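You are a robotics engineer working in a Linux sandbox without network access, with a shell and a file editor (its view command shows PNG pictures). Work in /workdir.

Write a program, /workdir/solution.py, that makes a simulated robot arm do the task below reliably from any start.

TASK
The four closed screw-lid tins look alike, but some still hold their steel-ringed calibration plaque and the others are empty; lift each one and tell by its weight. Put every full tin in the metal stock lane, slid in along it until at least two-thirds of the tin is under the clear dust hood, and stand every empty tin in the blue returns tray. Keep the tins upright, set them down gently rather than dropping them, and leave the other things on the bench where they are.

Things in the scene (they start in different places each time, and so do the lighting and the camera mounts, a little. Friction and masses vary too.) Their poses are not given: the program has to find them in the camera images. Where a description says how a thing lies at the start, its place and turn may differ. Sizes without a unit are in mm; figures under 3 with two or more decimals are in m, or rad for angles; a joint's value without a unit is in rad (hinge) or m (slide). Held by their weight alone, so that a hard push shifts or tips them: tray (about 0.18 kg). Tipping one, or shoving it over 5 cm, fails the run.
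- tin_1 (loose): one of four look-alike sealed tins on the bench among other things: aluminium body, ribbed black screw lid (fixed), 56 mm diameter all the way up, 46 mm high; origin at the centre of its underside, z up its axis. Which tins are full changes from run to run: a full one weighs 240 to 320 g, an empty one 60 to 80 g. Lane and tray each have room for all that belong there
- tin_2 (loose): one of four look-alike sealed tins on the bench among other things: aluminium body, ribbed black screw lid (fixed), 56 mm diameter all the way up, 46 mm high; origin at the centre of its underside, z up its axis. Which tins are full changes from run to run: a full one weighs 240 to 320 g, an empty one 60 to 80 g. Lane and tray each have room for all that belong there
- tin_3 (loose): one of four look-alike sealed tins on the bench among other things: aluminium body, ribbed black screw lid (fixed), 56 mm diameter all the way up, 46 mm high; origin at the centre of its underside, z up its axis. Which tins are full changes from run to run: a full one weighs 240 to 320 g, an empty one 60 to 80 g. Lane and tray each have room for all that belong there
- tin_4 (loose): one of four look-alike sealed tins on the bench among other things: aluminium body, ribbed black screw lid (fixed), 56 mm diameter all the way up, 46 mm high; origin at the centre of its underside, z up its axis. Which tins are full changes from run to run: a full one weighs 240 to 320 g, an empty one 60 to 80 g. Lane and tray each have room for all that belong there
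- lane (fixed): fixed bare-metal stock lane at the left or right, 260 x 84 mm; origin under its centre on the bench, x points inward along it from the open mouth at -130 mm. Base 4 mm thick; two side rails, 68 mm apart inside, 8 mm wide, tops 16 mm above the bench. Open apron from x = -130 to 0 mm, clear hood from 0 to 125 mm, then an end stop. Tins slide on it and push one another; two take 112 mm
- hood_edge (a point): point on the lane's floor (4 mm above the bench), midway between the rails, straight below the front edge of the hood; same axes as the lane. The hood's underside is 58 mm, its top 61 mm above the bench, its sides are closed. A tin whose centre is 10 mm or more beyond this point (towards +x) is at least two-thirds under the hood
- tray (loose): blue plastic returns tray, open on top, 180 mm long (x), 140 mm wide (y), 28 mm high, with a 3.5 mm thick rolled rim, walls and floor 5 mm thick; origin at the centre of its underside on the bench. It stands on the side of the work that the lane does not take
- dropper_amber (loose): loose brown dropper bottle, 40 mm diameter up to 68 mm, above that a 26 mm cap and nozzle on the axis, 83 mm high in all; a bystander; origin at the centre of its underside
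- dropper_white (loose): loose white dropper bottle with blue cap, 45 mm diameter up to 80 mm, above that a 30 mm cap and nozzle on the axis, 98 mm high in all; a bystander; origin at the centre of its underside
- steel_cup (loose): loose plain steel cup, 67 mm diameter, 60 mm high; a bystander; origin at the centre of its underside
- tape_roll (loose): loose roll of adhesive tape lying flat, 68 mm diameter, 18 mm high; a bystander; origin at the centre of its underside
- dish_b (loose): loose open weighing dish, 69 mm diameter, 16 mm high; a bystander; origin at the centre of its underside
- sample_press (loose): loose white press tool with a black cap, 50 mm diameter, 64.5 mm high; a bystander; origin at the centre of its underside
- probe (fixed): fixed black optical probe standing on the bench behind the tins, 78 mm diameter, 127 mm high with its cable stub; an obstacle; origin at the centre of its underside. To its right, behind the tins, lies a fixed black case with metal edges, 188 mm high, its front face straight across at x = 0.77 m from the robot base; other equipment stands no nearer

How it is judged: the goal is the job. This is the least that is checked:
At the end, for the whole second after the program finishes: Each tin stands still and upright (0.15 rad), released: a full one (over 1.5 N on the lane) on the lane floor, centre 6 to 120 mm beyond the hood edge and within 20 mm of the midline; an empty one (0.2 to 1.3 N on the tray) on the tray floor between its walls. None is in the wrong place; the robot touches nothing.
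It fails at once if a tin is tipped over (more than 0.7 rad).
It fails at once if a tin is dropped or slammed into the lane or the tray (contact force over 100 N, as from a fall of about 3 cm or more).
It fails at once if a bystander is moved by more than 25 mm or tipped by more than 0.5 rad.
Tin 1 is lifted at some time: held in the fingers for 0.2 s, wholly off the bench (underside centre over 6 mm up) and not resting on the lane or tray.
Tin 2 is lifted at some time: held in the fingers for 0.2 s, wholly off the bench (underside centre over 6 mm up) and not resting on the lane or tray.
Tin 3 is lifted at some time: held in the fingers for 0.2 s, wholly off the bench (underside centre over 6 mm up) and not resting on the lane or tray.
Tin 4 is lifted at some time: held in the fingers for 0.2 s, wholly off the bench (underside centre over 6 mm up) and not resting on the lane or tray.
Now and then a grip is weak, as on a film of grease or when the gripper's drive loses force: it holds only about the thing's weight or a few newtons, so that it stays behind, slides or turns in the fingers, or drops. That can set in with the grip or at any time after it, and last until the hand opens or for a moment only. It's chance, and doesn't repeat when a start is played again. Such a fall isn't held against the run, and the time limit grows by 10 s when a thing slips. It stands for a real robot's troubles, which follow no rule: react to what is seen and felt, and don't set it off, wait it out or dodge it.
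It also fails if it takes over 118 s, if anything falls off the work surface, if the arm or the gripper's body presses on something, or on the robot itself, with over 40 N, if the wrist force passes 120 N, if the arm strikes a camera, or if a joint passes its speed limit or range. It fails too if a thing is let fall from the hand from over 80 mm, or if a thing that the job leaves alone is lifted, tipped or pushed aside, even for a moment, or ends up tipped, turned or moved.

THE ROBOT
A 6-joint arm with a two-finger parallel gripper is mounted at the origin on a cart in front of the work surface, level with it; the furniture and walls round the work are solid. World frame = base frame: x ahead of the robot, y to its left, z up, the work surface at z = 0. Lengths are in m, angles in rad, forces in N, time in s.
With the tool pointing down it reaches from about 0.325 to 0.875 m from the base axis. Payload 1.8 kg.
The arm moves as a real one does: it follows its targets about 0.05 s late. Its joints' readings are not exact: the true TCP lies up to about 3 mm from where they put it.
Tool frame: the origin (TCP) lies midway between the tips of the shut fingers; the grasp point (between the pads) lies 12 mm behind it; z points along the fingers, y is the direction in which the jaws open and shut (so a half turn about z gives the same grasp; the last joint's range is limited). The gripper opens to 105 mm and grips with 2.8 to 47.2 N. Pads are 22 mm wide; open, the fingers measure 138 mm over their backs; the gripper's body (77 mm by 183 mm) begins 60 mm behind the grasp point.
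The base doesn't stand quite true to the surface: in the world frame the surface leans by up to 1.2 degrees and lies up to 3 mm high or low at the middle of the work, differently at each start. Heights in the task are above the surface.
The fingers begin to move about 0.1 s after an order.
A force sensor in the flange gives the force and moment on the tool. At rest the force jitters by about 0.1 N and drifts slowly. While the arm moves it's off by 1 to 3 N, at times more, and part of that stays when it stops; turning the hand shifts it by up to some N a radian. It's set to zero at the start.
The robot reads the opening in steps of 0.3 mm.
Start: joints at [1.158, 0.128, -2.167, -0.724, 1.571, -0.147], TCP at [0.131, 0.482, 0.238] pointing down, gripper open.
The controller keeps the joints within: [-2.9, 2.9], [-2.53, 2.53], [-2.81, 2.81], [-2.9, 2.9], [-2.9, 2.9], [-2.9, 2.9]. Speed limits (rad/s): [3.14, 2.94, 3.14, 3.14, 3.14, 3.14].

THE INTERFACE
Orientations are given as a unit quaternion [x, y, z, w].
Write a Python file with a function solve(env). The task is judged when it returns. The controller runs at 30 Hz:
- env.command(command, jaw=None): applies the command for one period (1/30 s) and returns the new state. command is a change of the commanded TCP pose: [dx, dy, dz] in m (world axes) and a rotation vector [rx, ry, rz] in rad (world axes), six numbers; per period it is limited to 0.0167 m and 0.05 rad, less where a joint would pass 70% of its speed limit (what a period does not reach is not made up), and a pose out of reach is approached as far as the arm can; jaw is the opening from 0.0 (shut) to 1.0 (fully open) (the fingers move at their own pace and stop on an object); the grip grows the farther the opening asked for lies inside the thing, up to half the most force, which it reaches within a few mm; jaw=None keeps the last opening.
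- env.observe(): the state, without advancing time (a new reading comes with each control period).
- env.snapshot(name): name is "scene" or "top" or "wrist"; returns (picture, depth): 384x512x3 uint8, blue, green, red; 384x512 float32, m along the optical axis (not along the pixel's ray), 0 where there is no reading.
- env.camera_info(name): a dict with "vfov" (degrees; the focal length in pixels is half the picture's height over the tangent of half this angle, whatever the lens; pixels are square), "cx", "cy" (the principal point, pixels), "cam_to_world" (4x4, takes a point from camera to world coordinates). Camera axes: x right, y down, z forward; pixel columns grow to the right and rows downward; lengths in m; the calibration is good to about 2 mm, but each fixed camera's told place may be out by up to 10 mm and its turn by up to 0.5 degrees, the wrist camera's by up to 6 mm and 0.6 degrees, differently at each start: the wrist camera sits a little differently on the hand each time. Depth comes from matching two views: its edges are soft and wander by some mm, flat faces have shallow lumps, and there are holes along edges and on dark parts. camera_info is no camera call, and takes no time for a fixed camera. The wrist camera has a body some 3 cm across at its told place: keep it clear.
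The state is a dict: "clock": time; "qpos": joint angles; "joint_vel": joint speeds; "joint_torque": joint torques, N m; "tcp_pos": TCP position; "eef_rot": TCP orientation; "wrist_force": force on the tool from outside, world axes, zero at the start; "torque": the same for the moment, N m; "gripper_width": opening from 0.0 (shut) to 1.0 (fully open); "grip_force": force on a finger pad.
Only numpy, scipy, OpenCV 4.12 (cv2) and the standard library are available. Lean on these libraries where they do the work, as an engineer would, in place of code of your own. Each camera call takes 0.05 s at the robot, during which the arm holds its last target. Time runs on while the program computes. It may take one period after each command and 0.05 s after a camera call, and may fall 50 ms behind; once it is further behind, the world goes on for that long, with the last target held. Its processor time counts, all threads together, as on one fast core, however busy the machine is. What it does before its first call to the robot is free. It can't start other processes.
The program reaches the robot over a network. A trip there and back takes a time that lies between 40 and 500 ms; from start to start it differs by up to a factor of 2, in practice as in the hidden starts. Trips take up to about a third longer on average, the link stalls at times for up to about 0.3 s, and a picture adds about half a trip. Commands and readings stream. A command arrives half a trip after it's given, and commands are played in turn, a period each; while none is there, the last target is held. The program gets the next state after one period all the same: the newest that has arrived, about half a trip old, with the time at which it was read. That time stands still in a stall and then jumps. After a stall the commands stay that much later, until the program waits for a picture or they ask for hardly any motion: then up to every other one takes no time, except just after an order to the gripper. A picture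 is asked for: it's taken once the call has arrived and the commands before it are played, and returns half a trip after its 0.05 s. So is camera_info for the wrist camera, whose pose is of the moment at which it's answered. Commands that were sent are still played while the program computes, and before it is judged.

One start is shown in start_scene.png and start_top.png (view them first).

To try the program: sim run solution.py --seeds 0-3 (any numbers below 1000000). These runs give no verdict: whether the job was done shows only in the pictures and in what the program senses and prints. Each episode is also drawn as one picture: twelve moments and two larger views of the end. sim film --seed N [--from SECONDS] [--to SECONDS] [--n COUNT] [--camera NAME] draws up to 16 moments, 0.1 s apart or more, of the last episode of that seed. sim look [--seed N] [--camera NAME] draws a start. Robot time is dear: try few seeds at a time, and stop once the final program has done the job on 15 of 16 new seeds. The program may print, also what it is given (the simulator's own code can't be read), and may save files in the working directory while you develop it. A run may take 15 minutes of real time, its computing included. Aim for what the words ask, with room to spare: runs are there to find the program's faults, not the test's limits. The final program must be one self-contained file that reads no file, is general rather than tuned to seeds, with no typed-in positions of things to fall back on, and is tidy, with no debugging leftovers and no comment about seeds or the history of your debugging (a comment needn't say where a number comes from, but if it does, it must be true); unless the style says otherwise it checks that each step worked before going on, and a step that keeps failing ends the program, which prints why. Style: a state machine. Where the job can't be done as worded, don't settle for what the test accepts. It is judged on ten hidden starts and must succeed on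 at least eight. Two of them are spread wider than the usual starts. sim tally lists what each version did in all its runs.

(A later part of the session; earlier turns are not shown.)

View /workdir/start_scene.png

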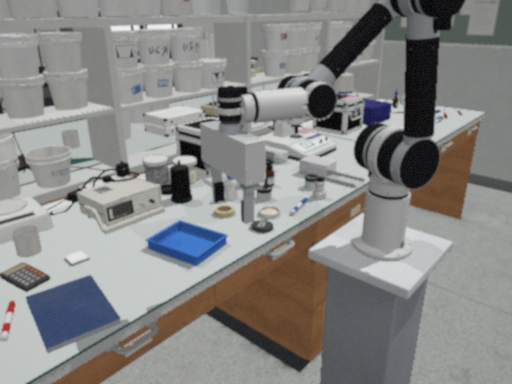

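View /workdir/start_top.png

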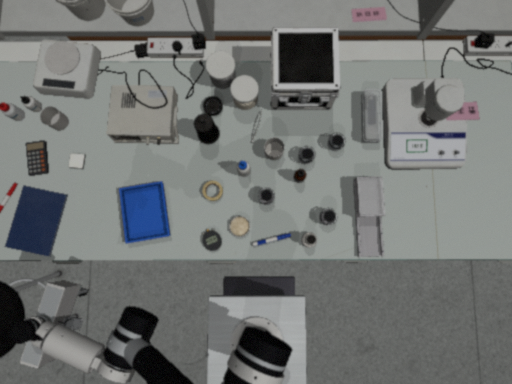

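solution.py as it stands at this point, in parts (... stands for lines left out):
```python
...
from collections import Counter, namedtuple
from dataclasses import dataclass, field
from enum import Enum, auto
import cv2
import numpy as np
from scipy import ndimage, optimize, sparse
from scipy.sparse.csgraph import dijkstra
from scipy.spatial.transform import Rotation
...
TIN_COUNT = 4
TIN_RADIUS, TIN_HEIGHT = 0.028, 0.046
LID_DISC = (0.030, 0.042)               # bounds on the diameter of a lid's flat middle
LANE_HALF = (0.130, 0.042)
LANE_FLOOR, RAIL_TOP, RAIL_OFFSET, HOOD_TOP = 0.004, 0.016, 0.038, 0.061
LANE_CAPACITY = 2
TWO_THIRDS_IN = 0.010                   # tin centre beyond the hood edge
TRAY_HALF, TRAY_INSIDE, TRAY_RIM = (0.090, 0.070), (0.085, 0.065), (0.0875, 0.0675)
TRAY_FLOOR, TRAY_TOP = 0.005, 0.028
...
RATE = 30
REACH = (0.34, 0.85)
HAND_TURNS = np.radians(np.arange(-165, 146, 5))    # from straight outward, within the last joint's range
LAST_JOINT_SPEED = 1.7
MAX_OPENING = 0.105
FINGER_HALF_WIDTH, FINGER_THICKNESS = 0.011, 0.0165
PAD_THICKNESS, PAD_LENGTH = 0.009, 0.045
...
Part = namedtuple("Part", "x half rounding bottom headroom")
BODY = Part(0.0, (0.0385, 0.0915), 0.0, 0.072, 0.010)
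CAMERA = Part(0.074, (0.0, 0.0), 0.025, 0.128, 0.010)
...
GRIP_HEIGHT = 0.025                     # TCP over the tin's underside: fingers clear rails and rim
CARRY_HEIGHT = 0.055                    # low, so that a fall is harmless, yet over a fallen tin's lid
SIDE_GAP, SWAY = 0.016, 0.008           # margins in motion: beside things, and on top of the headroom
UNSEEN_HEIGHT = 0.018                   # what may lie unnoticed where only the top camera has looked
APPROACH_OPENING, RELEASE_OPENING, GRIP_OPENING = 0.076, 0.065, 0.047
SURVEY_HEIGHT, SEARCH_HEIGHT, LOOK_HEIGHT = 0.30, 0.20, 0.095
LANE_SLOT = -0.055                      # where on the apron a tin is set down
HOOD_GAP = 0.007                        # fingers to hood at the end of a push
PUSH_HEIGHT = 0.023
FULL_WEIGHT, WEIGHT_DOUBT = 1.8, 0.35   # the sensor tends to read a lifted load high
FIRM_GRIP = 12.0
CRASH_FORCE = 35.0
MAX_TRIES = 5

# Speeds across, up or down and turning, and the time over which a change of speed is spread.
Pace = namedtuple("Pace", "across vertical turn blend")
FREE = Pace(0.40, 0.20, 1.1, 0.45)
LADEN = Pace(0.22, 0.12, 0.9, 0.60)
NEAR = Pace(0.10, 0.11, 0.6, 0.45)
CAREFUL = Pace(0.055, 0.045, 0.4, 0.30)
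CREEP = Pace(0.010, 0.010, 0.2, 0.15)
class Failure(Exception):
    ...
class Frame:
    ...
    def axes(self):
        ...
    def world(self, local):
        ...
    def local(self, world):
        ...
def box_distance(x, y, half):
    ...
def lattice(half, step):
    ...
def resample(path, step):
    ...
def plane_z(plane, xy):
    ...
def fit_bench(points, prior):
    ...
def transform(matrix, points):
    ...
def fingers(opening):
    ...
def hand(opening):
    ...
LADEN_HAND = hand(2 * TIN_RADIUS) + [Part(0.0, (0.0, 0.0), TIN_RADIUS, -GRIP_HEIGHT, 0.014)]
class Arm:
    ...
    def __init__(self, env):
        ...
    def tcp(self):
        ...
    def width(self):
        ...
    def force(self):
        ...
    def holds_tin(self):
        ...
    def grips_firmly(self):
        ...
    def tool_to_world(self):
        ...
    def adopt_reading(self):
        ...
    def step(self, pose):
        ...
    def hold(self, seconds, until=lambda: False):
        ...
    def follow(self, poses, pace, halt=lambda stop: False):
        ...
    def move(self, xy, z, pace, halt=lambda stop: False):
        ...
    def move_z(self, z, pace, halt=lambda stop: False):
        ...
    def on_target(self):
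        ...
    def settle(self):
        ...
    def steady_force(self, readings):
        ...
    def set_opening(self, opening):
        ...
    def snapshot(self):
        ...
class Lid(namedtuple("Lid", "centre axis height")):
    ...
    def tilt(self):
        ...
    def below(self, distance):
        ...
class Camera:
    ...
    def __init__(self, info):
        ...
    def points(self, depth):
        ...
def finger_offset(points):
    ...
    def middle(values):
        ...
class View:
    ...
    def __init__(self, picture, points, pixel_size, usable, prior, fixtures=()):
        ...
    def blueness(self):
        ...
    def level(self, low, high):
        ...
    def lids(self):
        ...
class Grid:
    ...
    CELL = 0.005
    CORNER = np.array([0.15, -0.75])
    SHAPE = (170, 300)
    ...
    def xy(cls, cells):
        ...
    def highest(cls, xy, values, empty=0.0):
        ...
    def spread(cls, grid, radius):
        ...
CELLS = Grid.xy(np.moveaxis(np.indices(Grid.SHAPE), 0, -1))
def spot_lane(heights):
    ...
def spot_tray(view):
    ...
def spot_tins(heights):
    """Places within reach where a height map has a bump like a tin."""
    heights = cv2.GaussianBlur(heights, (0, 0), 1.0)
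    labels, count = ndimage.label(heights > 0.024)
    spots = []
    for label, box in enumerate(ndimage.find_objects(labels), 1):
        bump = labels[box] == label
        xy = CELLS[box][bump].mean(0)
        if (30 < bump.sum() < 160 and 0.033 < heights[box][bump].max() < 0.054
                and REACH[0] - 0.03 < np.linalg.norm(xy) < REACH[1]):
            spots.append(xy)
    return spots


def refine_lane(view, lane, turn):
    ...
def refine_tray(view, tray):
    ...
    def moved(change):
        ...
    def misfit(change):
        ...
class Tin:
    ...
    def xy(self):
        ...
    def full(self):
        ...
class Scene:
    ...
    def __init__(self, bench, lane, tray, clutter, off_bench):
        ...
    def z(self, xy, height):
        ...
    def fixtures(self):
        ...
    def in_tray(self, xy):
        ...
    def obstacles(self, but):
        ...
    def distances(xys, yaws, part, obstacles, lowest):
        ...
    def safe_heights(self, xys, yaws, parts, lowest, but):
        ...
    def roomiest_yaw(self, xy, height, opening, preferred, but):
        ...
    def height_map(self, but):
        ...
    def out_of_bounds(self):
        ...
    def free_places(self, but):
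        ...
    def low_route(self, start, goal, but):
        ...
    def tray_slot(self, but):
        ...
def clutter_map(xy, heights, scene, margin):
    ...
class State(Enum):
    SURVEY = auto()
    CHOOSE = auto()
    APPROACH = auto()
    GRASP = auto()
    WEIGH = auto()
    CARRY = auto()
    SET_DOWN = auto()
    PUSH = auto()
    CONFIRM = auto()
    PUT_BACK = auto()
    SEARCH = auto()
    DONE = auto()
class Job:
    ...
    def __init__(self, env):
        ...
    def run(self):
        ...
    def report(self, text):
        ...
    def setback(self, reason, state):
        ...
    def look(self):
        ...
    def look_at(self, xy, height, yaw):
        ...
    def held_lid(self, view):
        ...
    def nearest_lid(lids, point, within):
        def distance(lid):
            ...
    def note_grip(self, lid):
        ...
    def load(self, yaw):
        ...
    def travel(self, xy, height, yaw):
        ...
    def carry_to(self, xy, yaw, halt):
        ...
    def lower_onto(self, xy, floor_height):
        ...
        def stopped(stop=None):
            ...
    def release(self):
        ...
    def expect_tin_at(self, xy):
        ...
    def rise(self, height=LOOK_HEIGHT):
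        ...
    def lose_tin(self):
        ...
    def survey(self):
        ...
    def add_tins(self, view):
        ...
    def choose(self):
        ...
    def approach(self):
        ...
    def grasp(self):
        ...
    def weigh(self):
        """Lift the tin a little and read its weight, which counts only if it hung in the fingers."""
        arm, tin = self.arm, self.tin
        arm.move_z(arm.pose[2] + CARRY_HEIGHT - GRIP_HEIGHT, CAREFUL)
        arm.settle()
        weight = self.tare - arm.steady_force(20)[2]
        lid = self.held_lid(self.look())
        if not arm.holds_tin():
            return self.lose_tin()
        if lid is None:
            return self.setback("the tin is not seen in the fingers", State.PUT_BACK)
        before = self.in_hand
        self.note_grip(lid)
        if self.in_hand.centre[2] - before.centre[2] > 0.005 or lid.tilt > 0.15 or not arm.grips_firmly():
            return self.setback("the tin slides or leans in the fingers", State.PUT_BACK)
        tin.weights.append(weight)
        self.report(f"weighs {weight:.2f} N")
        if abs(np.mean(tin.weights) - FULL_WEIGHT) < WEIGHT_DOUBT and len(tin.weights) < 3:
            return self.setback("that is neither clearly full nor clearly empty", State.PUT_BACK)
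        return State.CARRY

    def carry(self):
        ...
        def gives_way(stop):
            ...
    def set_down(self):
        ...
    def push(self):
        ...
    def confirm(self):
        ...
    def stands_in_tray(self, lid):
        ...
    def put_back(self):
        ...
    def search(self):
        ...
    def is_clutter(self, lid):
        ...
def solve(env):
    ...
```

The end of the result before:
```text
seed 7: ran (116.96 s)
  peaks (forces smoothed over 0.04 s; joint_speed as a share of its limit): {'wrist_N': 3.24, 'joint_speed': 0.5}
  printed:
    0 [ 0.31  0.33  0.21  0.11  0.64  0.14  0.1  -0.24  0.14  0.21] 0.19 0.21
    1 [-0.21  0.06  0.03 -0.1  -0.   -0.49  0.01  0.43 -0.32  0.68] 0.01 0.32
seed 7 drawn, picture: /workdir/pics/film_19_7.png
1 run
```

```bash
cd /workdir; python3 - <<'E'
s=open('solution.py').read()
def rep(a,b):
    global s
    assert s.count(a)==1,(s.count(a),a)
    s=s.replace(a,b)
rep("= 1.8, 0.35   #","= 1.85, 0.45  #")
rep("< WEIGHT_DOUBT and len(tin.weights) < 3:","< WEIGHT_DOUBT / len(tin.weights) and len(tin.weights) < 3:")
open('solution.py','w').write(s)
E
sed -n 1,250p solution.py; awk 'length>112{print FILENAME": "FNR": "length}' solution.py
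```

```bash
cd /workdir; sed -n '595,$p' solution.py
```

```text
"""Sort four look-alike tins by weight: full ones into the stock lane, empty ones into the tray.

A state machine (class Job) takes each tin through

    CHOOSE > APPROACH > GRASP > WEIGH > CARRY > SET_DOWN [> PUSH] > CONFIRM

after one SURVEY of the bench. PUT_BACK answers a doubtful grip or weight, SEARCH a tin that
is not where it should be. A step that keeps failing ends the program with the reason printed.

Units are m, rad, N and s. A "height" is measured from the bench, a "z" in the world frame.
A pose is (x, y, z, yaw) of the TCP; the tool always points down.
"""
from collections import Counter, namedtuple
from dataclasses import dataclass, field
from enum import Enum, auto

import cv2
import numpy as np
from scipy import ndimage, optimize, sparse
from scipy.sparse.csgraph import dijkstra
from scipy.spatial.transform import Rotation

# The things.
TIN_COUNT = 4
TIN_RADIUS, TIN_HEIGHT = 0.028, 0.046
LID_DISC = (0.030, 0.042)               # bounds on the diameter of a lid's flat middle
LANE_HALF = (0.130, 0.042)
LANE_FLOOR, RAIL_TOP, RAIL_OFFSET, HOOD_TOP = 0.004, 0.016, 0.038, 0.061
LANE_CAPACITY = 2
TWO_THIRDS_IN = 0.010                   # tin centre beyond the hood edge
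TRAY_HALF, TRAY_INSIDE, TRAY_RIM = (0.090, 0.070), (0.085, 0.065), (0.0875, 0.0675)
TRAY_FLOOR, TRAY_TOP = 0.005, 0.028

# The robot.
RATE = 30
REACH = (0.34, 0.85)
HAND_TURNS = np.radians(np.arange(-165, 146, 5))    # from straight outward, within the last joint's range
LAST_JOINT_SPEED = 1.7
MAX_OPENING = 0.105
FINGER_HALF_WIDTH, FINGER_THICKNESS = 0.011, 0.0165
PAD_THICKNESS, PAD_LENGTH = 0.009, 0.045
# A part of the hand or its load, seen from above: a box with rounded corners, centred on the
# tool's x axis, whose bottom lies this far above the TCP and keeps `headroom` over obstacles.
Part = namedtuple("Part", "x half rounding bottom headroom")
BODY = Part(0.0, (0.0385, 0.0915), 0.0, 0.072, 0.010)
CAMERA = Part(0.074, (0.0, 0.0), 0.025, 0.128, 0.010)

# How the job is done.
GRIP_HEIGHT = 0.025                     # TCP over the tin's underside: fingers clear rails and rim
CARRY_HEIGHT = 0.055                    # low, so that a fall is harmless, yet over a fallen tin's lid
SIDE_GAP, SWAY = 0.016, 0.008           # margins in motion: beside things, and on top of the headroom
UNSEEN_HEIGHT = 0.018                   # what may lie unnoticed where only the top camera has looked
APPROACH_OPENING, RELEASE_OPENING, GRIP_OPENING = 0.076, 0.065, 0.047
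SURVEY_HEIGHT, SEARCH_HEIGHT, LOOK_HEIGHT = 0.30, 0.20, 0.095
LANE_SLOT = -0.055                      # where on the apron a tin is set down
HOOD_GAP = 0.007                        # fingers to hood at the end of a push
PUSH_HEIGHT = 0.023
FULL_WEIGHT, WEIGHT_DOUBT = 1.85, 0.45  # the sensor tends to read a lifted load high
FIRM_GRIP = 12.0
CRASH_FORCE = 35.0
MAX_TRIES = 5

# Speeds across, up or down and turning, and the time over which a change of speed is spread.
Pace = namedtuple("Pace", "across vertical turn blend")
FREE = Pace(0.40, 0.20, 1.1, 0.45)
LADEN = Pace(0.22, 0.12, 0.9, 0.60)
NEAR = Pace(0.10, 0.11, 0.6, 0.45)
CAREFUL = Pace(0.055, 0.045, 0.4, 0.30)
CREEP = Pace(0.010, 0.010, 0.2, 0.15)


class Failure(Exception):
    """The job cannot go on."""


# ---------------------------------------------------------------------------------- geometry

@dataclass
class Frame:
    """A place and a turn on the bench."""
    xy: np.ndarray
    yaw: float

    def axes(self):
        c, s = np.cos(self.yaw), np.sin(self.yaw)
        return np.array([[c, s], [-s, c]])

    def world(self, local):
        return self.xy + np.asarray(local) @ self.axes()

    def local(self, world):
        return (np.asarray(world) - self.xy) @ self.axes().T


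def box_distance(x, y, half):
    """Signed distance of points from a rectangle centred on the origin."""
    dx, dy = np.abs(x) - half[0], np.abs(y) - half[1]
    return np.hypot(np.maximum(dx, 0), np.maximum(dy, 0)) + np.minimum(np.maximum(dx, dy), 0)


def lattice(half, step):
    """Points that fill a rectangle centred on the origin, edges included."""
    xs, ys = (np.linspace(-h, h, int(np.ceil(2 * h / step)) + 1) for h in half)
    return np.stack(np.meshgrid(xs, ys), -1).reshape(-1, 2)


def resample(path, step):
    """A polyline as evenly spaced points."""
    along = np.r_[0, np.cumsum(np.linalg.norm(np.diff(path, axis=0), axis=1))]
    at = np.linspace(0, along[-1], int(along[-1] / step) + 2)
    return np.column_stack([np.interp(at, along, column) for column in np.transpose(path)])


def plane_z(plane, xy):
    xy = np.asarray(xy)
    return plane[0] * xy[..., 0] + plane[1] * xy[..., 1] + plane[2]


def fit_bench(points, prior):
    """The plane (slope in x, slope in y, z at the origin) of the bench among the points."""
    plane = np.array(prior, float)
    for gate in (0.03, 0.012, 0.008, 0.005, 0.004, 0.003):
        near = points[np.abs(points[:, 2] - plane_z(plane, points)) < gate]
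        if len(near) < 100:
            break
        mean = near.mean(0)
        xy, rise = near[:, :2] - mean[:2], near[:, 2] - mean[2]
        stiffness = len(near) * 0.01 ** 2
        slope = np.linalg.solve(xy.T @ xy + stiffness * np.eye(2),
                                xy.T @ rise + stiffness * np.asarray(prior[:2]))
        plane = np.r_[slope, mean[2] - slope @ mean[:2]]
    return plane


def transform(matrix, points):
    return points @ matrix[:3, :3].T.astype(points.dtype) + matrix[:3, 3].astype(points.dtype)


def fingers(opening):
    return Part(0.0, (FINGER_HALF_WIDTH, opening / 2 + FINGER_THICKNESS), 0.0, 0.0, 0.010)


def hand(opening):
    return [fingers(opening), BODY, CAMERA]


LADEN_HAND = hand(2 * TIN_RADIUS) + [Part(0.0, (0.0, 0.0), TIN_RADIUS, -GRIP_HEIGHT, 0.014)]


# --------------------------------------------------------------------------------------- arm

class Arm:
    """Smooth streamed motion, and the readings that come back over the link."""

    def __init__(self, env):
        self.env = env
        self.state = env.observe()
        self.opening = MAX_OPENING
        self.forces = []
        self.last_held_at = self.tcp
        self.adopt_reading()

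    @property
    def tcp(self):
        return np.array(self.state["tcp_pos"])

    @property
    def width(self):
        return self.state["gripper_width"] * MAX_OPENING

    @property
    def force(self):
        return np.mean(self.forces[-3:], axis=0) if self.forces else np.zeros(3)

    def holds_tin(self):
        """With the grip ordered: whether something as wide as a tin keeps the fingers apart."""
        return self.width > GRIP_OPENING + 0.004

    def grips_firmly(self):
        return self.holds_tin() and self.state["grip_force"] > FIRM_GRIP

    def tool_to_world(self):
        matrix = np.eye(4)
        matrix[:3, :3] = Rotation.from_quat(self.state["eef_rot"]).as_matrix()
        matrix[:3, 3] = self.tcp
        return matrix

    def adopt_reading(self):
        """Take the measured pose for the commanded one."""
        matrix = self.tool_to_world()
        self.rotation = Rotation.from_matrix(matrix[:3, :3])
        self.pose = np.r_[self.tcp, np.arctan2(matrix[1, 0], matrix[0, 0])]

    def step(self, pose):
        """Command one period; True if it brought a new reading."""
        rotation = Rotation.from_euler("xz", [np.pi, pose[3]])
        change = np.r_[pose[:3] - self.pose[:3], (rotation * self.rotation.inv()).as_rotvec()]
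        clock = self.state["clock"]
        self.state = self.env.command(change, self.opening / MAX_OPENING)
        self.pose, self.rotation = np.array(pose), rotation
        if self.holds_tin():
            self.last_held_at = self.tcp
        fresh = self.state["clock"] > clock
        if fresh:
            self.forces.append(np.array(self.state["wrist_force"]))
        return fresh

    def hold(self, seconds, until=lambda: False):
        """Stay put; True if `until` came true before the time was up."""
        for _ in range(round(seconds * RATE)):
            if self.step(self.pose) and until():
                return True
        return False

    def follow(self, poses, pace, halt=lambda stop: False):
        """Run through the poses; brake and return False once `halt(stopping pose)` is true."""
        path = np.vstack([self.pose, poses])
        legs = np.abs(np.diff(path, axis=0))
        twists = np.abs(np.diff(path[:, 3] - np.arctan2(path[:, 1], path[:, 0])))
        durations = np.max([np.hypot(legs[:, 0], legs[:, 1]) / pace.across, legs[:, 2] / pace.vertical,
                            legs[:, 3] / pace.turn, twists / LAST_JOINT_SPEED], axis=0)
        times = np.r_[0, np.cumsum(durations + 1e-6)]
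        window = np.hanning(round(pace.blend * RATE) + 2)[1:-1]
        ticks = np.arange(2 - len(window), times[-1] * RATE + len(window)) / RATE
        raw = np.column_stack([np.interp(ticks, times, column) for column in path.T])
        limit, completed, end = np.linalg.norm(self.force) + CRASH_FORCE, True, len(window)
        while end <= len(raw):
            self.step(window @ raw[end - len(window):end] / window.sum())
            if completed and halt(raw[end - 1]):
                raw = np.vstack([raw[:end], np.tile(raw[end - 1], (len(window) - 1, 1))])
                completed = False
            elif completed and np.linalg.norm(self.force) > limit:
                self.follow([np.r_[self.tcp, self.pose[3]]], FREE)
                raise Failure("the hand ran into something")
            end += 1
        return completed

    def move(self, xy, z, pace, halt=lambda stop: False):
        return self.follow([[*xy, z, self.pose[3]]], pace, halt)

    def move_z(self, z, pace, halt=lambda stop: False):
        return self.move(self.pose[:2], z, pace, halt)

    def on_target(self):
        turn = (Rotation.from_quat(self.state["eef_rot"]) * self.rotation.inv()).magnitude()
        return np.linalg.norm(self.tcp - self.pose[:3]) < 0.004 and turn < 0.025

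    def settle(self):
        """Wait until the readings show the arm at rest where it was sent."""
        return self.hold(1.5, lambda: self.on_target() and np.abs(self.state["joint_vel"]).max() < 0.03)
solution.py: 619: 113
solution.py: 858: 115
solution.py: 878: 118
solution.py: 906: 119
```

```text
                   | (Grid.spread(heights, 0.105) > BODY.bottom + GRIP_HEIGHT - BODY.headroom))
        return CELLS[~crowded & ~self.out_of_bounds()]

    def low_route(self, start, goal, but):
        """A way for a carried tin that goes round things rather than over them, where it can."""
        heights = self.height_map(but)
        beneath = Grid.spread(heights, TIN_RADIUS + SIDE_GAP + Grid.CELL)
        beside = Grid.spread(heights, 0.06) - GRIP_HEIGHT - 0.010
        cost = 1 + 3 * (beneath > 0) + 40 * np.maximum(beneath, beside) + 20 * self.out_of_bounds()
        cost = cv2.GaussianBlur(np.float32(cost), (0, 0), 1.5)[::2, ::2]
        places = CELLS[::2, ::2].reshape(-1, 2)
        nodes = np.arange(cost.size).reshape(cost.shape)
        inner = nodes[2:-2, 2:-2].ravel()
        steps = [(0, 1), (1, 0), (1, 1), (1, -1), (1, 2), (2, 1), (1, -2), (2, -1)]
        tails = np.tile(inner, len(steps))
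        heads = np.concatenate([inner + i * cost.shape[1] + j for i, j in steps])
        lengths = np.repeat([np.hypot(*step) for step in steps], len(inner))
        graph = sparse.csr_array((lengths * (cost.flat[tails] + cost.flat[heads]), (tails, heads)),
                                 shape=(cost.size, cost.size))
        node, last = (np.linalg.norm(places - xy, axis=1).argmin() for xy in (start, goal))
        onward = dijkstra(graph, directed=False, indices=last, return_predecessors=True)[1]
        route = [start]
        while (node := onward[node]) >= 0 and node != last:
            route.append(places[node])
        route = ndimage.gaussian_filter1d(resample(np.array(route + [goal]), 0.008), 1.5, axis=0, mode="nearest")
        return resample(np.vstack([start, route, goal]), 0.008)

    def tray_slot(self, but):
        """A free place in the tray, towards a corner so as to leave room for more; or None."""
        places = lattice(np.subtract(TRAY_INSIDE, TIN_RADIUS), 0.002)
        gap = -box_distance(*places.T, TRAY_INSIDE) - TIN_RADIUS
        for tin in self.tins:
            if tin is not but:
                gap = np.minimum(gap, np.linalg.norm(places - self.tray.local(tin.xy), axis=1) - 2 * TIN_RADIUS)
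        inward = np.sign(self.tray.local(self.lane.xy)[1])
        best = np.argmax(100 * np.minimum(gap, 0.014) + np.abs(places[:, 0]) - inward * places[:, 1])
        return places[best] if gap[best] > 0.003 else None


def clutter_map(xy, heights, scene, margin):
    """Height map of the points that belong to no tin or fixture."""
    keep = np.ones(len(xy), bool)
    for frame, half in scene.fixtures():
        keep &= box_distance(*frame.local(xy).T, half) > margin
    for tin in scene.tins:
        keep &= np.linalg.norm(xy - tin.xy, axis=1) > TIN_RADIUS + margin
    grid = Grid.highest(xy[keep], heights[keep])
    # Depth rounds off the cup's thin wall and the droppers' nozzles: give them their full height.
    full = np.select([grid > 0.090, grid > 0.068, grid > 0.026], [0.098, 0.083, 0.062])
    return np.maximum(grid, np.float32(full))


# --------------------------------------------------------------------------------------- job

class State(Enum):
    SURVEY = auto()
    CHOOSE = auto()
    APPROACH = auto()
    GRASP = auto()
    WEIGH = auto()
    CARRY = auto()
    SET_DOWN = auto()
    PUSH = auto()
    CONFIRM = auto()
    PUT_BACK = auto()
    SEARCH = auto()
    DONE = auto()


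class Job:
    """The state machine: each state's method does one step, checks it and names the next state."""

    def __init__(self, env):
        self.env = env
        self.arm = Arm(env)
        self.home = self.arm.pose   # out of the top camera's way
        self.scene = None
        self.bench_nearby = None    # the bench's plane in the latest wrist view
        info = env.camera_info("wrist")
        self.wrist = Camera(info)
        self.camera_to_tool = np.linalg.inv(self.arm.tool_to_world()) @ info["cam_to_world"]
        self.calibrated = False
        self.tin = None             # the tin being dealt with
        self.in_hand = None         # its lid in the tool frame while it is held
        self.tare = None            # vertical force just before it was gripped
        self.slot = None            # where it is to be set down, in the lane's or tray's frame
        self.trouble = "no reason recorded"

    def run(self):
        state, tries = State.SURVEY, Counter()
        while state is not State.DONE:
            tries[self.tin, state] += 1
            if tries[self.tin, state] > MAX_TRIES:
                if self.in_hand is not None:
                    self.put_back()
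                raise Failure(f"{state.name} keeps failing: {self.trouble}")
            state = getattr(self, state.name.lower())()

    def report(self, text):
        print(f"[{self.arm.state['clock']:5.1f} s] {self.tin.name + ': ' if self.tin else ''}{text}")

    def setback(self, reason, state):
        self.trouble = reason
        self.report(f"{reason}; going to {state.name}")
        return state

    # Looking.

    def look(self):
        """A wrist camera view. The first, with the fingers wide open, calibrates the camera's mount."""
        picture, depth = self.arm.snapshot()
        points = self.wrist.points(depth)
        if not self.calibrated:
            seen = transform(self.camera_to_tool, points[depth > 0])
            self.camera_to_tool[:3, 3] -= finger_offset(seen[seen[:, 2] < 0.01])
            self.calibrated = True
        x, y, z = np.moveaxis(transform(self.camera_to_tool, points), -1, 0)
        own = np.uint8((z < 0.004) & (np.abs(x) < 0.045) & (np.abs(y) < 0.08))
        usable = cv2.dilate(own, np.ones((15, 15), np.uint8)) == 0
        world = transform(self.arm.tool_to_world() @ self.camera_to_tool, points)
        view = View(picture, world, points[..., 2] / self.wrist.focal, usable,
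                    self.scene.bench, self.scene.fixtures())
        self.bench_nearby = view.bench
        return view

    def look_at(self, xy, height, yaw):
        self.travel(xy, height, yaw)
        return self.look()

    def held_lid(self, view):
        """The lid between the fingers, or None."""
        return self.nearest_lid(view.lids(), self.arm.tcp + [0, 0, 0.012], 0.025)

    @staticmethod
    def nearest_lid(lids, point, within):
        def distance(lid):
            return np.linalg.norm(lid.centre[:len(point)] - point)
        return min((lid for lid in lids if distance(lid) < within), key=distance, default=None)

    def note_grip(self, lid):
        rotation = self.arm.tool_to_world()[:3, :3]
        self.in_hand = Lid((lid.centre - self.arm.tcp) @ rotation, lid.axis @ rotation, lid.height)

    def load(self, yaw):
        """Where the held tin's middle (x, y) and its lowest point (z) lie from the TCP."""
        rotation = Rotation.from_euler("xz", [np.pi, yaw])
        lid = Lid(rotation.apply(self.in_hand.centre), rotation.apply(self.in_hand.axis), None)
        lean = lid.tilt if lid.tilt > 0.06 else 0.0
        axis = lid.axis if lean else np.array([0.0, 0.0, 1.0])
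        underside = lid.centre - TIN_HEIGHT * axis
        return np.r_[(lid.centre[:2] + underside[:2]) / 2, underside[2] - TIN_RADIUS * np.sin(lean)]

    # Moving.

    def travel(self, xy, height, yaw):
        """Take the empty hand over everything to a place, no lower than a height."""
        arm, scene = self.arm, self.scene
        xys = resample(np.array([arm.pose[:2], xy]), 0.012)
        xys *= np.maximum(1, min(REACH[0], np.hypot(*xy)) / np.hypot(*xys.T))[:, None]
        yaws = np.linspace(arm.pose[3], yaw, len(xys))
        needed = scene.safe_heights(xys, yaws, hand(max(arm.opening, arm.width)), 0.06, but=None) + 0.008
        wanted = np.linspace(arm.pose[2] - scene.z(xys[0], 0), height, len(xys))
        heights = np.maximum(wanted, needed.max())
        poses = np.c_[xys, scene.z(xys, heights), yaws]
        arm.follow(np.vstack([poses, [*xy, scene.z(xy, max(height, needed[-1])), yaw]]), FREE)

    def carry_to(self, xy, yaw, halt):
        """Take the held tin, as low as is safe, to above a place."""
        arm, scene = self.arm, self.scene
        xys = scene.low_route(arm.pose[:2], xy - self.load(yaw)[:2], but=self.tin)
        yaws = np.linspace(arm.pose[3], yaw, len(xys))
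        corners_cut = ndimage.gaussian_filter1d(xys, 3.0, axis=0, mode="nearest")
        needed = scene.safe_heights(np.vstack([xys, corners_cut]), np.tile(yaws, 2), LADEN_HAND,
                                    CARRY_HEIGHT, but=self.tin).reshape(2, -1).max(0)
        along = np.linspace(0, np.linalg.norm(np.diff(xys, axis=0), axis=1).sum(), len(xys))
        needed = ndimage.maximum_filter1d(needed, 3)
        heights = np.max(needed - 0.6 * np.abs(along[:, None] - along), axis=1)
        sag = max(-self.load(yaw)[2] - GRIP_HEIGHT, 0.0)
        return arm.follow(np.c_[xys, scene.z(xys, heights + sag), yaws], LADEN, halt)

    def lower_onto(self, xy, floor_height):
        """Lower the held tin until it stands. False if it is lost or meets something too early."""
        arm = self.arm
        load, floor_z = self.load(arm.pose[3]), plane_z(self.bench_nearby, xy) + floor_height
        over, contact_z = np.subtract(xy, load[:2]), floor_z - load[2]
        hanging = arm.steady_force(3)[2]

        def stopped(stop=None):
            return arm.force[2] - hanging > 4.5 or not arm.holds_tin()

        # Pause with the fingertips just below a standing tin's lid. Had the tin dropped out before,
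        # the shut fingers would come down on it faster than the readings tell.
        pause_z = min(max(floor_z + TIN_HEIGHT - 0.004, contact_z + 0.003), arm.pose[2])
        aside = [[*over, arm.pose[2], arm.pose[3]]] if np.linalg.norm(over - arm.pose[:2]) > 0.004 else []
        arm.follow(aside + [[*over, pause_z, arm.pose[3]]], CAREFUL, stopped)
        arm.hold(1.0, lambda: stopped() or arm.tcp[2] < pause_z + 0.002)
        if not stopped() and arm.move(over, contact_z + 0.003, CAREFUL, stopped):
            for depth in (0.002, 0.004):
                if (not arm.move_z(contact_z - depth, CREEP, stopped)
                        or arm.hold(0.7, lambda: stopped() or arm.force[2] - hanging > 2.2)):
                    break
        stands_at = arm.tcp[2]
        arm.move_z(stands_at, CAREFUL._replace(blend=CREEP.blend))
        return arm.holds_tin() and stands_at - contact_z < 0.007

    def release(self):
        """Open the fingers and note where the tin is left."""
        xy = self.arm.tcp[:2] + self.load(self.arm.pose[3])[:2]
        self.in_hand = None
        self.arm.set_opening(max(RELEASE_OPENING, self.arm.width + 0.008))
        self.expect_tin_at(xy)

    def expect_tin_at(self, xy):
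        height = TIN_HEIGHT + TRAY_FLOOR
        self.tin.lid = Lid(np.r_[xy, self.scene.z(xy, height)], np.array([0.0, 0.0, 1.0]), height)

    def rise(self, height=LOOK_HEIGHT):
        self.arm.move_z(max(self.arm.pose[2], self.scene.z(self.arm.pose[:2], height)), FREE)

    def lose_tin(self):
        self.in_hand = None
        self.expect_tin_at(self.arm.last_held_at[:2])
        return self.setback("the tin has slipped out of the fingers", State.SEARCH)

    # The states.

    def survey(self):
        """Find things roughly from above, then measure them in a sweep of the wrist camera."""
        if self.scene:
            self.travel(self.home[:2], SURVEY_HEIGHT, self.home[3])
        info = self.env.camera_info("top")
        camera = Camera(info)
        picture, depth = self.env.snapshot("top")
        seen = camera.points(depth)
        points = transform(info["cam_to_world"], seen)
        robot = ((points[..., 0] < Grid.CORNER[0]) | (points[..., 2] > 0.4)
                 | (np.linalg.norm(points[..., :2] - self.home[:2], axis=-1) < 0.13))
        top = View(picture, points, seen[..., 2] / camera.focal, ~robot, np.zeros(3))
        heights = Grid.highest(points[top.usable][:, :2], top.height[top.usable], empty=-1.0)
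        off_bench = ndimage.binary_opening(heights < -0.03, iterations=6, border_value=1)
        heights = np.maximum(heights, 0)
        lane, tray, spots = spot_lane(heights), spot_tray(top), spot_tins(heights)
        scene = self.scene = Scene(top.bench, lane, tray, np.where(heights > 0.02, heights, 0), off_bench)

        places = np.array([lane.xy, tray.xy, *spots])
        x = (places[:, 0].min() + places[:, 0].max()) / 2
        left, right = places[:, 1].max(), places[:, 1].min()
        stops = np.linspace(left, right, int(np.ceil((left - right) / 0.26)) + 1)
        # The picture's long side lies along x, and each stop is in the part clear of the fingers.
        views = [self.look_at((x, y - 0.03), SURVEY_HEIGHT, np.pi / 2) for y in stops]
        scene.bench = fit_bench(np.vstack([view.bench_points for view in views]), top.bench)

        scene.lane = (refine_lane(views[np.abs(stops - lane.xy[1]).argmin()], lane, turn=True)
                      or refine_lane(self.look_at(lane.xy, SEARCH_HEIGHT, lane.yaw), lane, turn=True)
                      or lane)
        scene.tray = refine_tray(views[np.abs(stops - tray.xy[1]).argmin()], tray) or tray
        if scene.lane is lane or scene.tray is tray:
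            return self.setback("the lane or the tray cannot be measured", State.SURVEY)
        shift = (scene.lane.xy - lane.xy + scene.tray.xy - tray.xy) / 2

        for view in views:
            self.add_tins(view)
        for spot in spots:
            if len(scene.tins) < TIN_COUNT and all(np.linalg.norm(t.xy - spot - shift) > 0.03 for t in scene.tins):
                views.append(self.look_at(spot + shift, SEARCH_HEIGHT, 0.0))
                self.add_tins(views[-1])
        if len(scene.tins) != TIN_COUNT:
            return self.setback(f"{len(scene.tins)} tins seen", State.SURVEY)

        raised = top.usable & (top.height > 0.014)
        maps = [clutter_map(points[raised][:, :2] + shift, top.height[raised], scene, 0.028)]
        for view in views:
            # Steep pixels are the false ramps that soft edges trail behind things.
            raised = view.usable & (view.height > 0.007) & (view.slope < np.where(view.height > 0.02, 4.0, 1.5))
            maps.append(clutter_map(view.points[raised][:, :2], view.height[raised], scene, 0.020))
        covered = np.vstack([view.points[view.usable][::2, :2] for view in views])
        covered = ndimage.binary_closing(Grid.highest(covered, np.ones(len(covered))), iterations=8)
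        scene.clutter = np.max(maps + [np.float32(~covered) * UNSEEN_HEIGHT], axis=0)
        return State.CHOOSE

    def add_tins(self, view):
        tins = self.scene.tins
        for lid in view.lids():
            if abs(lid.height - TIN_HEIGHT) < 0.005 and not self.nearest_lid([t.lid for t in tins], lid.centre, 0.03):
                tins.append(Tin(f"tin {len(tins) + 1}", lid))

    def choose(self):
        """Take the nearest tin that is left."""
        waiting = [tin for tin in self.scene.tins if not tin.done]
        self.tin = min(waiting, key=lambda tin: np.linalg.norm(tin.xy - self.arm.pose[:2]), default=None)
        return State.APPROACH if waiting else State.DONE

    def approach(self):
        """Hover over the tin with the hand turned clear of its neighbours, and take its measure."""
        tin, scene = self.tin, self.scene
        opening = min(APPROACH_OPENING + TIN_HEIGHT * np.sin(max(tin.lid.tilt - 0.1, 0)), MAX_OPENING)
        grip_height = tin.lid.height - TIN_HEIGHT + GRIP_HEIGHT
        yaw, room = scene.roomiest_yaw(tin.xy, grip_height, opening, scene.lane.yaw, but=tin)
        if room < 0.001:
            raise Failure("there is no room for the hand round the tin")
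        self.arm.opening = opening
        view = self.look_at(tin.xy, tin.lid.height + 0.045, yaw)
        lid = self.nearest_lid(view.lids(), tin.lid.centre, 0.025)
        if lid is None:
            return self.setback("the tin is not where it was expected", State.SEARCH)
        tin.lid = lid
        return State.GRASP

    def grasp(self):
        """Go down round the tin, zero the scale and close the fingers."""
        arm, lid = self.arm, self.tin.lid
        grip = lid.centre - [0, 0, TIN_HEIGHT - GRIP_HEIGHT] if lid.tilt < 0.1 else lid.below(TIN_HEIGHT - GRIP_HEIGHT)
        above, idle = [*grip[:2], min(arm.pose[2], lid.centre[2] + 0.03)], arm.force
        if not (arm.follow([[*above, arm.pose[3]], [*grip, arm.pose[3]]], NEAR,
                           lambda stop: arm.force[2] - idle[2] > 10.0) and arm.settle()):
            self.rise()
            return self.setback("the hand does not get down round the tin", State.APPROACH)
        self.tare = arm.steady_force(18)[2]
        opening, arm.opening = arm.opening, GRIP_OPENING
        if arm.hold(1.5, lambda: arm.grips_firmly() or not arm.holds_tin()) and arm.grips_firmly():
            self.note_grip(lid)
            return State.WEIGH
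        missed = not arm.holds_tin()
        arm.set_opening(opening)
        if missed:
            return self.setback("the fingers closed on nothing", State.SEARCH)
        return self.setback("the grip is weak", State.GRASP)

    def weigh(self):
        """Lift the tin a little and read its weight, which counts only if it hung in the fingers."""
        arm, tin = self.arm, self.tin
        arm.move_z(arm.pose[2] + CARRY_HEIGHT - GRIP_HEIGHT, CAREFUL)
        arm.settle()
        weight = self.tare - arm.steady_force(20)[2]
        lid = self.held_lid(self.look())
        if not arm.holds_tin():
            return self.lose_tin()
        if lid is None:
            return self.setback("the tin is not seen in the fingers", State.PUT_BACK)
        before = self.in_hand
        self.note_grip(lid)
        if self.in_hand.centre[2] - before.centre[2] > 0.005 or lid.tilt > 0.15 or not arm.grips_firmly():
            return self.setback("the tin slides or leans in the fingers", State.PUT_BACK)
        tin.weights.append(weight)
        self.report(f"weighs {weight:.2f} N")
        if abs(np.mean(tin.weights) - FULL_WEIGHT) < WEIGHT_DOUBT / len(tin.weights) and len(tin.weights) < 3:
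            return self.setback("that is neither clearly full nor clearly empty", State.PUT_BACK)
        return State.CARRY

    def carry(self):
        """Take the tin to above its place, breaking off if the grip gives way."""
        arm, scene, tin = self.arm, self.scene, self.tin
        if tin.full:
            in_lane = sum(other.done and other.full for other in scene.tins)
            self.slot = np.array([LANE_SLOT, 0.0]) if in_lane < LANE_CAPACITY else None
        else:
            self.slot = scene.tray_slot(but=tin)
        if self.slot is None:
            return self.setback("there is no room where the tin belongs", State.PUT_BACK)
        if tin.full:
            xy, yaw = scene.lane.world(self.slot), scene.lane.yaw
        else:
            xy = scene.tray.world(self.slot)
            yaw, _ = scene.roomiest_yaw(xy, TRAY_FLOOR + GRIP_HEIGHT, RELEASE_OPENING, arm.pose[3], but=tin)
        free = scene.free_places(but=tin)

        def gives_way(stop):
            return not arm.holds_tin() or (
                not arm.grips_firmly() and np.any(np.linalg.norm(free - stop[:2], axis=1) < Grid.CELL))

        arrived = self.carry_to(xy, yaw, gives_way)
        if not arm.holds_tin():
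            return self.lose_tin()
        if arrived:
            return State.SET_DOWN
        if lid := self.held_lid(self.look()):
            self.note_grip(lid)
        return self.setback("the grip has gone weak", State.PUT_BACK)

    def set_down(self):
        """Line the tin up with the lane or the tray as seen from close by, and stand it there."""
        arm, scene, tin = self.arm, self.scene, self.tin
        view = self.look()
        if not arm.holds_tin():
            return self.lose_tin()
        lid = self.held_lid(view)
        if lid is None:
            return self.setback("the tin is not seen in the fingers", State.PUT_BACK)
        self.note_grip(lid)
        if tin.full:
            scene.lane = refine_lane(view, scene.lane, turn=False) or scene.lane
            xy, floor = scene.lane.world(self.slot), LANE_FLOOR
        else:
            scene.tray = refine_tray(view, scene.tray) or scene.tray
            xy, floor = scene.tray.world(self.slot), TRAY_FLOOR
        hover_z = arm.pose[2]
        if self.lower_onto(xy, floor):
            self.release()
            return State.PUSH if tin.full else State.CONFIRM
        if not arm.holds_tin():
            return self.lose_tin()
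        arm.move_z(hover_z, CAREFUL)
        return self.setback("the tin met something above the floor", State.SET_DOWN)

    def push(self):
        """Get behind the tin and slide it under the hood with the shut fingers."""
        arm, scene, lane = self.arm, self.scene, self.scene.lane
        start = lane.world([lane.local(self.tin.xy)[0] - TIN_RADIUS - FINGER_HALF_WIDTH - 0.010, 0])
        end = lane.world([-FINGER_HALF_WIDTH - HOOD_GAP, 0])
        way = resample(np.array([start, end]), 0.01)
        height = scene.safe_heights(way, np.full(len(way), lane.yaw), [BODY], PUSH_HEIGHT, but=self.tin).max()
        height = min(height, LANE_FLOOR + GRIP_HEIGHT + 0.005)
        arm.move(start, arm.pose[2], NEAR)
        arm.opening = 0.0
        arm.move_z(scene.z(start, height), NEAR)
        arm.set_opening(0.0)
        idle = arm.force
        arm.move(end, scene.z(end, height), CAREFUL, lambda stop: np.linalg.norm(arm.force - idle) > 18.0)
        arm.hold(0.2)
        back = lane.world(lane.local(arm.pose[:2]) - [0.02, 0])
        arm.move(back, arm.pose[2], NEAR)
        self.expect_tin_at(lane.world([TIN_RADIUS - HOOD_GAP, 0]))
        return State.CONFIRM

    def confirm(self):
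        """Look whether the tin has ended up where it belongs."""
        scene, tin, lane = self.scene, self.tin, self.scene.lane
        if tin.full:
            view = self.look_at(lane.world([-0.09, 0]), LOOK_HEIGHT, lane.yaw)
            x, y = lane.local(view.points[view.usable & (view.height > 0.02) & (view.height < 0.052)][:, :2]).T
            x = x[(x > -LANE_HALF[0]) & (x < 0) & (np.abs(y) < 0.015)]
            if len(x) < 50:
                return self.setback("the tin is not seen under the hood", State.SEARCH)
            centre = np.percentile(x, 3) + TIN_RADIUS
            if centre < TWO_THIRDS_IN + 0.002:
                self.expect_tin_at(lane.world([centre, 0]))
                start = lane.world([centre - TIN_RADIUS - FINGER_HALF_WIDTH - 0.010, 0])
                self.travel(start, LOOK_HEIGHT, lane.yaw)
                self.arm.move_z(scene.z(start, LANE_FLOOR + GRIP_HEIGHT), NEAR)
                return self.setback("the tin is not far enough in", State.PUSH)
            self.report(f"full, in the lane with its centre {1000 * centre:.0f} mm beyond the hood's edge")
        else:
            self.rise()
            lid = self.nearest_lid(self.look().lids(), tin.lid.centre, 0.02)
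            if lid is None or not self.stands_in_tray(lid):
                return self.setback("the tin does not stand in the tray", State.SEARCH)
            tin.lid = lid
            self.report("empty, standing in the tray")
        tin.done = True
        return State.CHOOSE

    def stands_in_tray(self, lid):
        return (self.scene.in_tray(lid.centre[:2]) and lid.tilt < 0.12
                and abs(lid.height - TRAY_FLOOR - TIN_HEIGHT) < 0.005)

    def put_back(self):
        """Stand the tin on the nearest bare bench and let go, so that it can be gripped afresh."""
        arm, scene, tin = self.arm, self.scene, self.tin
        if not arm.holds_tin():
            return self.lose_tin()
        xy = arm.pose[:2] + self.load(arm.pose[3])[:2]
        from_here = np.linalg.norm(xy - tin.xy) < 0.01 and abs(tin.lid.height - TIN_HEIGHT) < 0.003
        if not from_here:
            free = scene.free_places(but=tin)
            nearest = free[np.linalg.norm(free - xy, axis=1).argmin()]
            if np.linalg.norm(nearest - xy) > 2 * Grid.CELL:
                xy = nearest
                self.carry_to(xy, arm.pose[3], lambda stop: not arm.holds_tin())
        self.lower_onto(xy, 0.0)
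        if not arm.holds_tin():
            return self.lose_tin()
        self.release()
        self.rise()
        return State.APPROACH

    def search(self):
        """Look for the tin round the place where it was last known."""
        scene, tin = self.scene, self.tin
        others = [other.lid for other in scene.tins if other is not tin]
        self.rise()
        self.arm.opening = APPROACH_OPENING
        outward = np.arctan2(tin.xy[1], tin.xy[0])
        as_it_is = np.clip(self.arm.pose[3], *(outward + HAND_TURNS[[0, -1]]))
        for yaw, height in ((as_it_is, 0.14), (outward + 0.8, SEARCH_HEIGHT), (outward - 0.8, SURVEY_HEIGHT)):
            view = self.look_at(tin.xy, height, yaw)
            lids = [lid for lid in view.lids() if not self.nearest_lid(others, lid.centre[:2], 0.03)
                    and lid.tilt < 0.7 and not self.is_clutter(lid)]
            if lid := self.nearest_lid(lids, tin.xy, 0.2):
                break
        else:
            raise Failure("no standing tin is to be seen near there: it has fallen over or rolled away")
        tin.lid = lid
        scene.tray = refine_tray(view, scene.tray) or scene.tray
        if tin.weights and not tin.full and self.stands_in_tray(lid):
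            self.report("empty, standing in the tray")
            tin.done = True
            return State.CHOOSE
        return State.APPROACH

    def is_clutter(self, lid):
        near = np.linalg.norm(CELLS - lid.centre[:2], axis=-1) < 0.01
        return self.scene.clutter[near].max(initial=0) > lid.height - 0.01


def solve(env):
    job = Job(env)
    try:
        job.run()
        job.report("all tins are sorted")
    except Failure as failure:
        job.report(f"stopped: {failure}")
```

```bash
cd /workdir; python3 - <<'E'
s=open('solution.py').read()
def rep(a,b):
    global s
    assert s.count(a)==1,(s.count(a),a)
    s=s.replace(a,b)
rep("# low, so that a fall is harmless, yet over a fallen tin's lid","# low, to keep a fall short, yet over a fallen tin's lid")
rep("0.076, 0.065, 0.047","0.076, 0.068, 0.047")
rep('''        route = ndimage.gaussian_filter1d(resample(np.array(route + [goal]), 0.008), 1.5, axis=0, mode="nearest")
''','''        route = resample(np.array(route + [goal]), 0.008)
        route = ndimage.gaussian_filter1d(route, 1.5, axis=0, mode="nearest")
''')
a=s.index("\n\ndef clutter_map"); b=s.index("# --------------------------------------------------------------------------------------- job")
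s=s[:a]+'''
    def add_tins(self, view):
        """Note the tins that stand on the bench in a view and are not yet known."""
        for lid in view.lids():
            if abs(lid.height - TIN_HEIGHT) < 0.005 and not self.has_tin_at(lid.centre[:2]):
                self.tins.append(Tin(f"tin {len(self.tins) + 1}", lid))

    def has_tin_at(self, xy, but=None):
        return any(np.linalg.norm(tin.xy - xy) < 0.03 for tin in self.tins if tin is not but)

    def has_clutter_at(self, lid):
        near = np.linalg.norm(CELLS - lid.centre[:2], axis=-1) < 0.01
        return self.clutter[near].max(initial=0) > lid.height - 0.01

    def unexplained(self, xy, heights, margin):
        """Height map of the points that belong to no tin or fixture."""
        x, y = self.lane.local(xy).T
        hood_half = (LANE_HALF[0] / 2, LANE_HALF[1])
        known = [(box_distance(x, y, LANE_HALF), RAIL_TOP),
                 (box_distance(x - hood_half[0], y, hood_half), HOOD_TOP),
                 (box_distance(*self.tray.local(xy).T, TRAY_HALF), TRAY_TOP)]
        known += [(np.linalg.norm(xy - tin.xy, axis=1) - TIN_RADIUS, TIN_HEIGHT) for tin in self.tins]
        keep = np.all([(distance > margin) | (heights > top + 0.015) for distance, top in known], axis=0)
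        grid = Grid.highest(xy[keep], heights[keep])
        # Depth rounds off the cup's thin wall and the droppers' nozzles: give them their full height.
        full = np.select([grid > 0.090, grid > 0.068, grid > 0.026], [0.098, 0.083, 0.062])
        return np.maximum(grid, np.float32(full))

    def map_clutter(self, top, top_shift, views):
        """Merge the top view and the wrist views into the height map of all the other things."""
        raised = top.usable & (top.height > 0.014)
        maps = [self.unexplained(top.points[raised][:, :2] + top_shift, top.height[raised], 0.028)]
        for view in views:
            false_ramp = view.slope > np.where(view.height > 0.02, 4.0, 1.5)    # trailed by soft edges
            raised = view.usable & (view.height > 0.007) & ~false_ramp
            maps.append(self.unexplained(view.points[raised][:, :2], view.height[raised], 0.020))
        covered = np.vstack([view.points[view.usable][::2, :2] for view in views])
        covered = ndimage.binary_closing(Grid.highest(covered, np.ones(len(covered))), iterations=8)
        self.clutter = np.max(maps + [np.float32(~covered) * UNSEEN_HEIGHT], axis=0)


'''+s[b:]
rep('''        info = self.env.camera_info("top")
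        camera = Camera(info)
        picture, depth = self.env.snapshot("top")
        seen = camera.points(depth)
        points = transform(info["cam_to_world"], seen)
        robot = ((points[..., 0] < Grid.CORNER[0]) | (points[..., 2] > 0.4)
                 | (np.linalg.norm(points[..., :2] - self.home[:2], axis=-1) < 0.13))
        top = View(picture, points, seen[..., 2] / camera.focal, ~robot, np.zeros(3))
        heights = Grid.highest(points[top.usable]''','''        top = self.look_from_above()
        heights = Grid.highest(top.points[top.usable]''')
rep('''    def look_at(self, xy, height, yaw):''','''    def look_from_above(self):
        """A top camera view, with the arm at home."""
        info = self.env.camera_info("top")
        camera = Camera(info)
        picture, depth = self.env.snapshot("top")
        seen = camera.points(depth)
        points = transform(info["cam_to_world"], seen)
        robot = ((points[..., 0] < Grid.CORNER[0]) | (points[..., 2] > 0.4)
                 | (np.linalg.norm(points[..., :2] - self.home[:2], axis=-1) < 0.13))
        return View(picture, points, seen[..., 2] / camera.focal, ~robot, np.zeros(3))

    def look_at(self, xy, height, yaw):''')
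a=s.index("        for view in views:\n            self.add_tins(view)"); b=s.index("    def choose(self):")
s=s[:a]+'''        for view in views:
            scene.add_tins(view)
        for spot in spots:
            if len(scene.tins) < TIN_COUNT and not scene.has_tin_at(spot + shift):
                views.append(self.look_at(spot + shift, SEARCH_HEIGHT, 0.0))
                scene.add_tins(views[-1])
        if len(scene.tins) != TIN_COUNT:
            return self.setback(f"{len(scene.tins)} tins seen", State.SURVEY)
        scene.map_clutter(top, shift, views)
        return State.CHOOSE

'''+s[b:]
rep("grip = lid.centre - [0, 0, TIN_HEIGHT - GRIP_HEIGHT] if lid.tilt < 0.1 else lid.below(TIN_HEIGHT - GRIP_HEIGHT)","grip = lid.below(TIN_HEIGHT - GRIP_HEIGHT)")
rep('''        others = [other.lid for other in scene.tins if other is not tin]
''','')
rep('''            lids = [lid for lid in view.lids() if not self.nearest_lid(others, lid.centre[:2], 0.03)
                    and lid.tilt < 0.7 and not self.is_clutter(lid)]
''','''            lids = [lid for lid in view.lids() if lid.tilt < 0.7
                    and not scene.has_tin_at(lid.centre[:2], but=tin) and not scene.has_clutter_at(lid)]
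''')
rep('''
    def is_clutter(self, lid):
        near = np.linalg.norm(CELLS - lid.centre[:2], axis=-1) < 0.01
        return self.scene.clutter[near].max(initial=0) > lid.height - 0.01
''','')
rep('''    def rise(self, height=LOOK_HEIGHT):
        self.arm.move_z(max(self.arm.pose[2], self.scene.z(self.arm.pose[:2], height)), FREE)''','''    def rise(self):
        self.arm.move_z(max(self.arm.pose[2], self.scene.z(self.arm.pose[:2], LOOK_HEIGHT)), FREE)''')
rep("labels, count = ndimage.label(heights > 0.024)","labels, _ = ndimage.label(heights > 0.024)")
rep("# the shut fingers would come down","# the closing fingers would come down")
open('solution.py','w').write(s)
E
python3 -c "import solution" && awk 'length>112{print FNR": "length}' solution.py; md5sum solution.py; sim run solution.py --seeds 100-103
```

```text
9968b5d9574bb435b27bb217e31a2fda  solution.py
seed 100: ran (77.18 s, 0.4 s of it while the program computed)
  peaks (forces smoothed over 0.04 s; joint_speed as a share of its limit): {'wrist_N': 13.87, 'joint_speed': 0.51}
  printed:
    [ 14.8 s] tin 4: weighs 2.93 N
    [ 26.2 s] tin 4: full, in the lane with its centre 21 mm beyond the hood's edge
    [ 32.8 s] tin 2: weighs 0.48 N
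    [ 41.6 s] tin 2: empty, standing in the tray
    [ 48.7 s] tin 1: weighs 0.61 N
    [ 56.1 s] tin 1: empty, standing in the tray
    [ 63.3 s] tin 3: weighs 2.65 N
    [ 75.8 s] tin 3: full, in the lane with its centre 20 mm beyond the hood's edge
    [ 75.8 s] all tins are sorted
seed 101: ran (85.31 s, 0.47 s of it while the program computed)
  peaks (forces smoothed over 0.04 s; joint_speed as a share of its limit): {'wrist_N': 10.5, 'joint_speed': 0.39}
  printed:
    [ 17.9 s] tin 2: weighs 0.71 N
    [ 24.2 s] tin 2: empty, standing in the tray
    [ 32.6 s] tin 3: weighs 1.10 N
    [ 38.9 s] tin 3: empty, standing in the tray
    [ 45.4 s] tin 4: the tin has slipped out of the fingers; going to SEARCH
    [ 53.2 s] tin 4: weighs 2.83 N
    [ 64.9 s] tin 4: full, in the lane with its centre 21 mm beyond the hood's edge
    [ 71.8 s] tin 1: weighs 2.93 N
    [ 83.9 s] tin 1: full, in the lane with its centre 22 mm beyond the hood's edge
    [ 83.9 s] all tins are sorted
seed 102: ran (79.23 s, 0.43 s of it while the program computed)
  peaks (forces smoothed over 0.04 s; joint_speed as a share of its limit): {'wrist_N': 16.97, 'joint_speed': 0.52}
  printed:
    [ 16.9 s] tin 4: weighs 0.76 N
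    [ 25.6 s] tin 4: empty, standing in the tray
    [ 32.6 s] tin 1: weighs 0.79 N
    [ 39.7 s] tin 1: empty, standing in the tray
    [ 47.2 s] tin 3: weighs 3.09 N
    [ 59.5 s] tin 3: full, in the lane with its centre 21 mm beyond the hood's edge
    [ 66.4 s] tin 2: weighs 3.60 N
    [ 77.8 s] tin 2: full, in the lane with its centre 21 mm beyond the hood's edge
    [ 77.8 s] all tins are sorted
seed 103: ran (76.64 s, 0.42 s of it while the program computed)
  peaks (forces smoothed over 0.04 s; joint_speed as a share of its limit): {'wrist_N': 11.61, 'joint_speed': 0.41}
  printed:
    [ 15.2 s] tin 4: weighs 3.18 N
    [ 28.3 s] tin 4: full, in the lane with its centre 20 mm beyond the hood's edge
    [ 34.5 s] tin 1: weighs 0.37 N
    [ 42.1 s] tin 1: empty, standing in the tray
    [ 49.4 s] tin 2: weighs 0.90 N
    [ 56.5 s] tin 2: empty, standing in the tray
    [ 63.7 s] tin 3: weighs 2.51 N
    [ 75.2 s] tin 3: full, in the lane with its centre 20 mm beyond the hood's edge
    [ 75.2 s] all tins are sorted
seed 100 drawn, picture: /workdir/pics/film_23_100.png
seed 101 drawn, picture: /workdir/pics/film_23_101.png
seed 102 drawn, picture: /workdir/pics/film_23_102.png
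seed 103 drawn, picture: /workdir/pics/film_23_103.png
4 run
```

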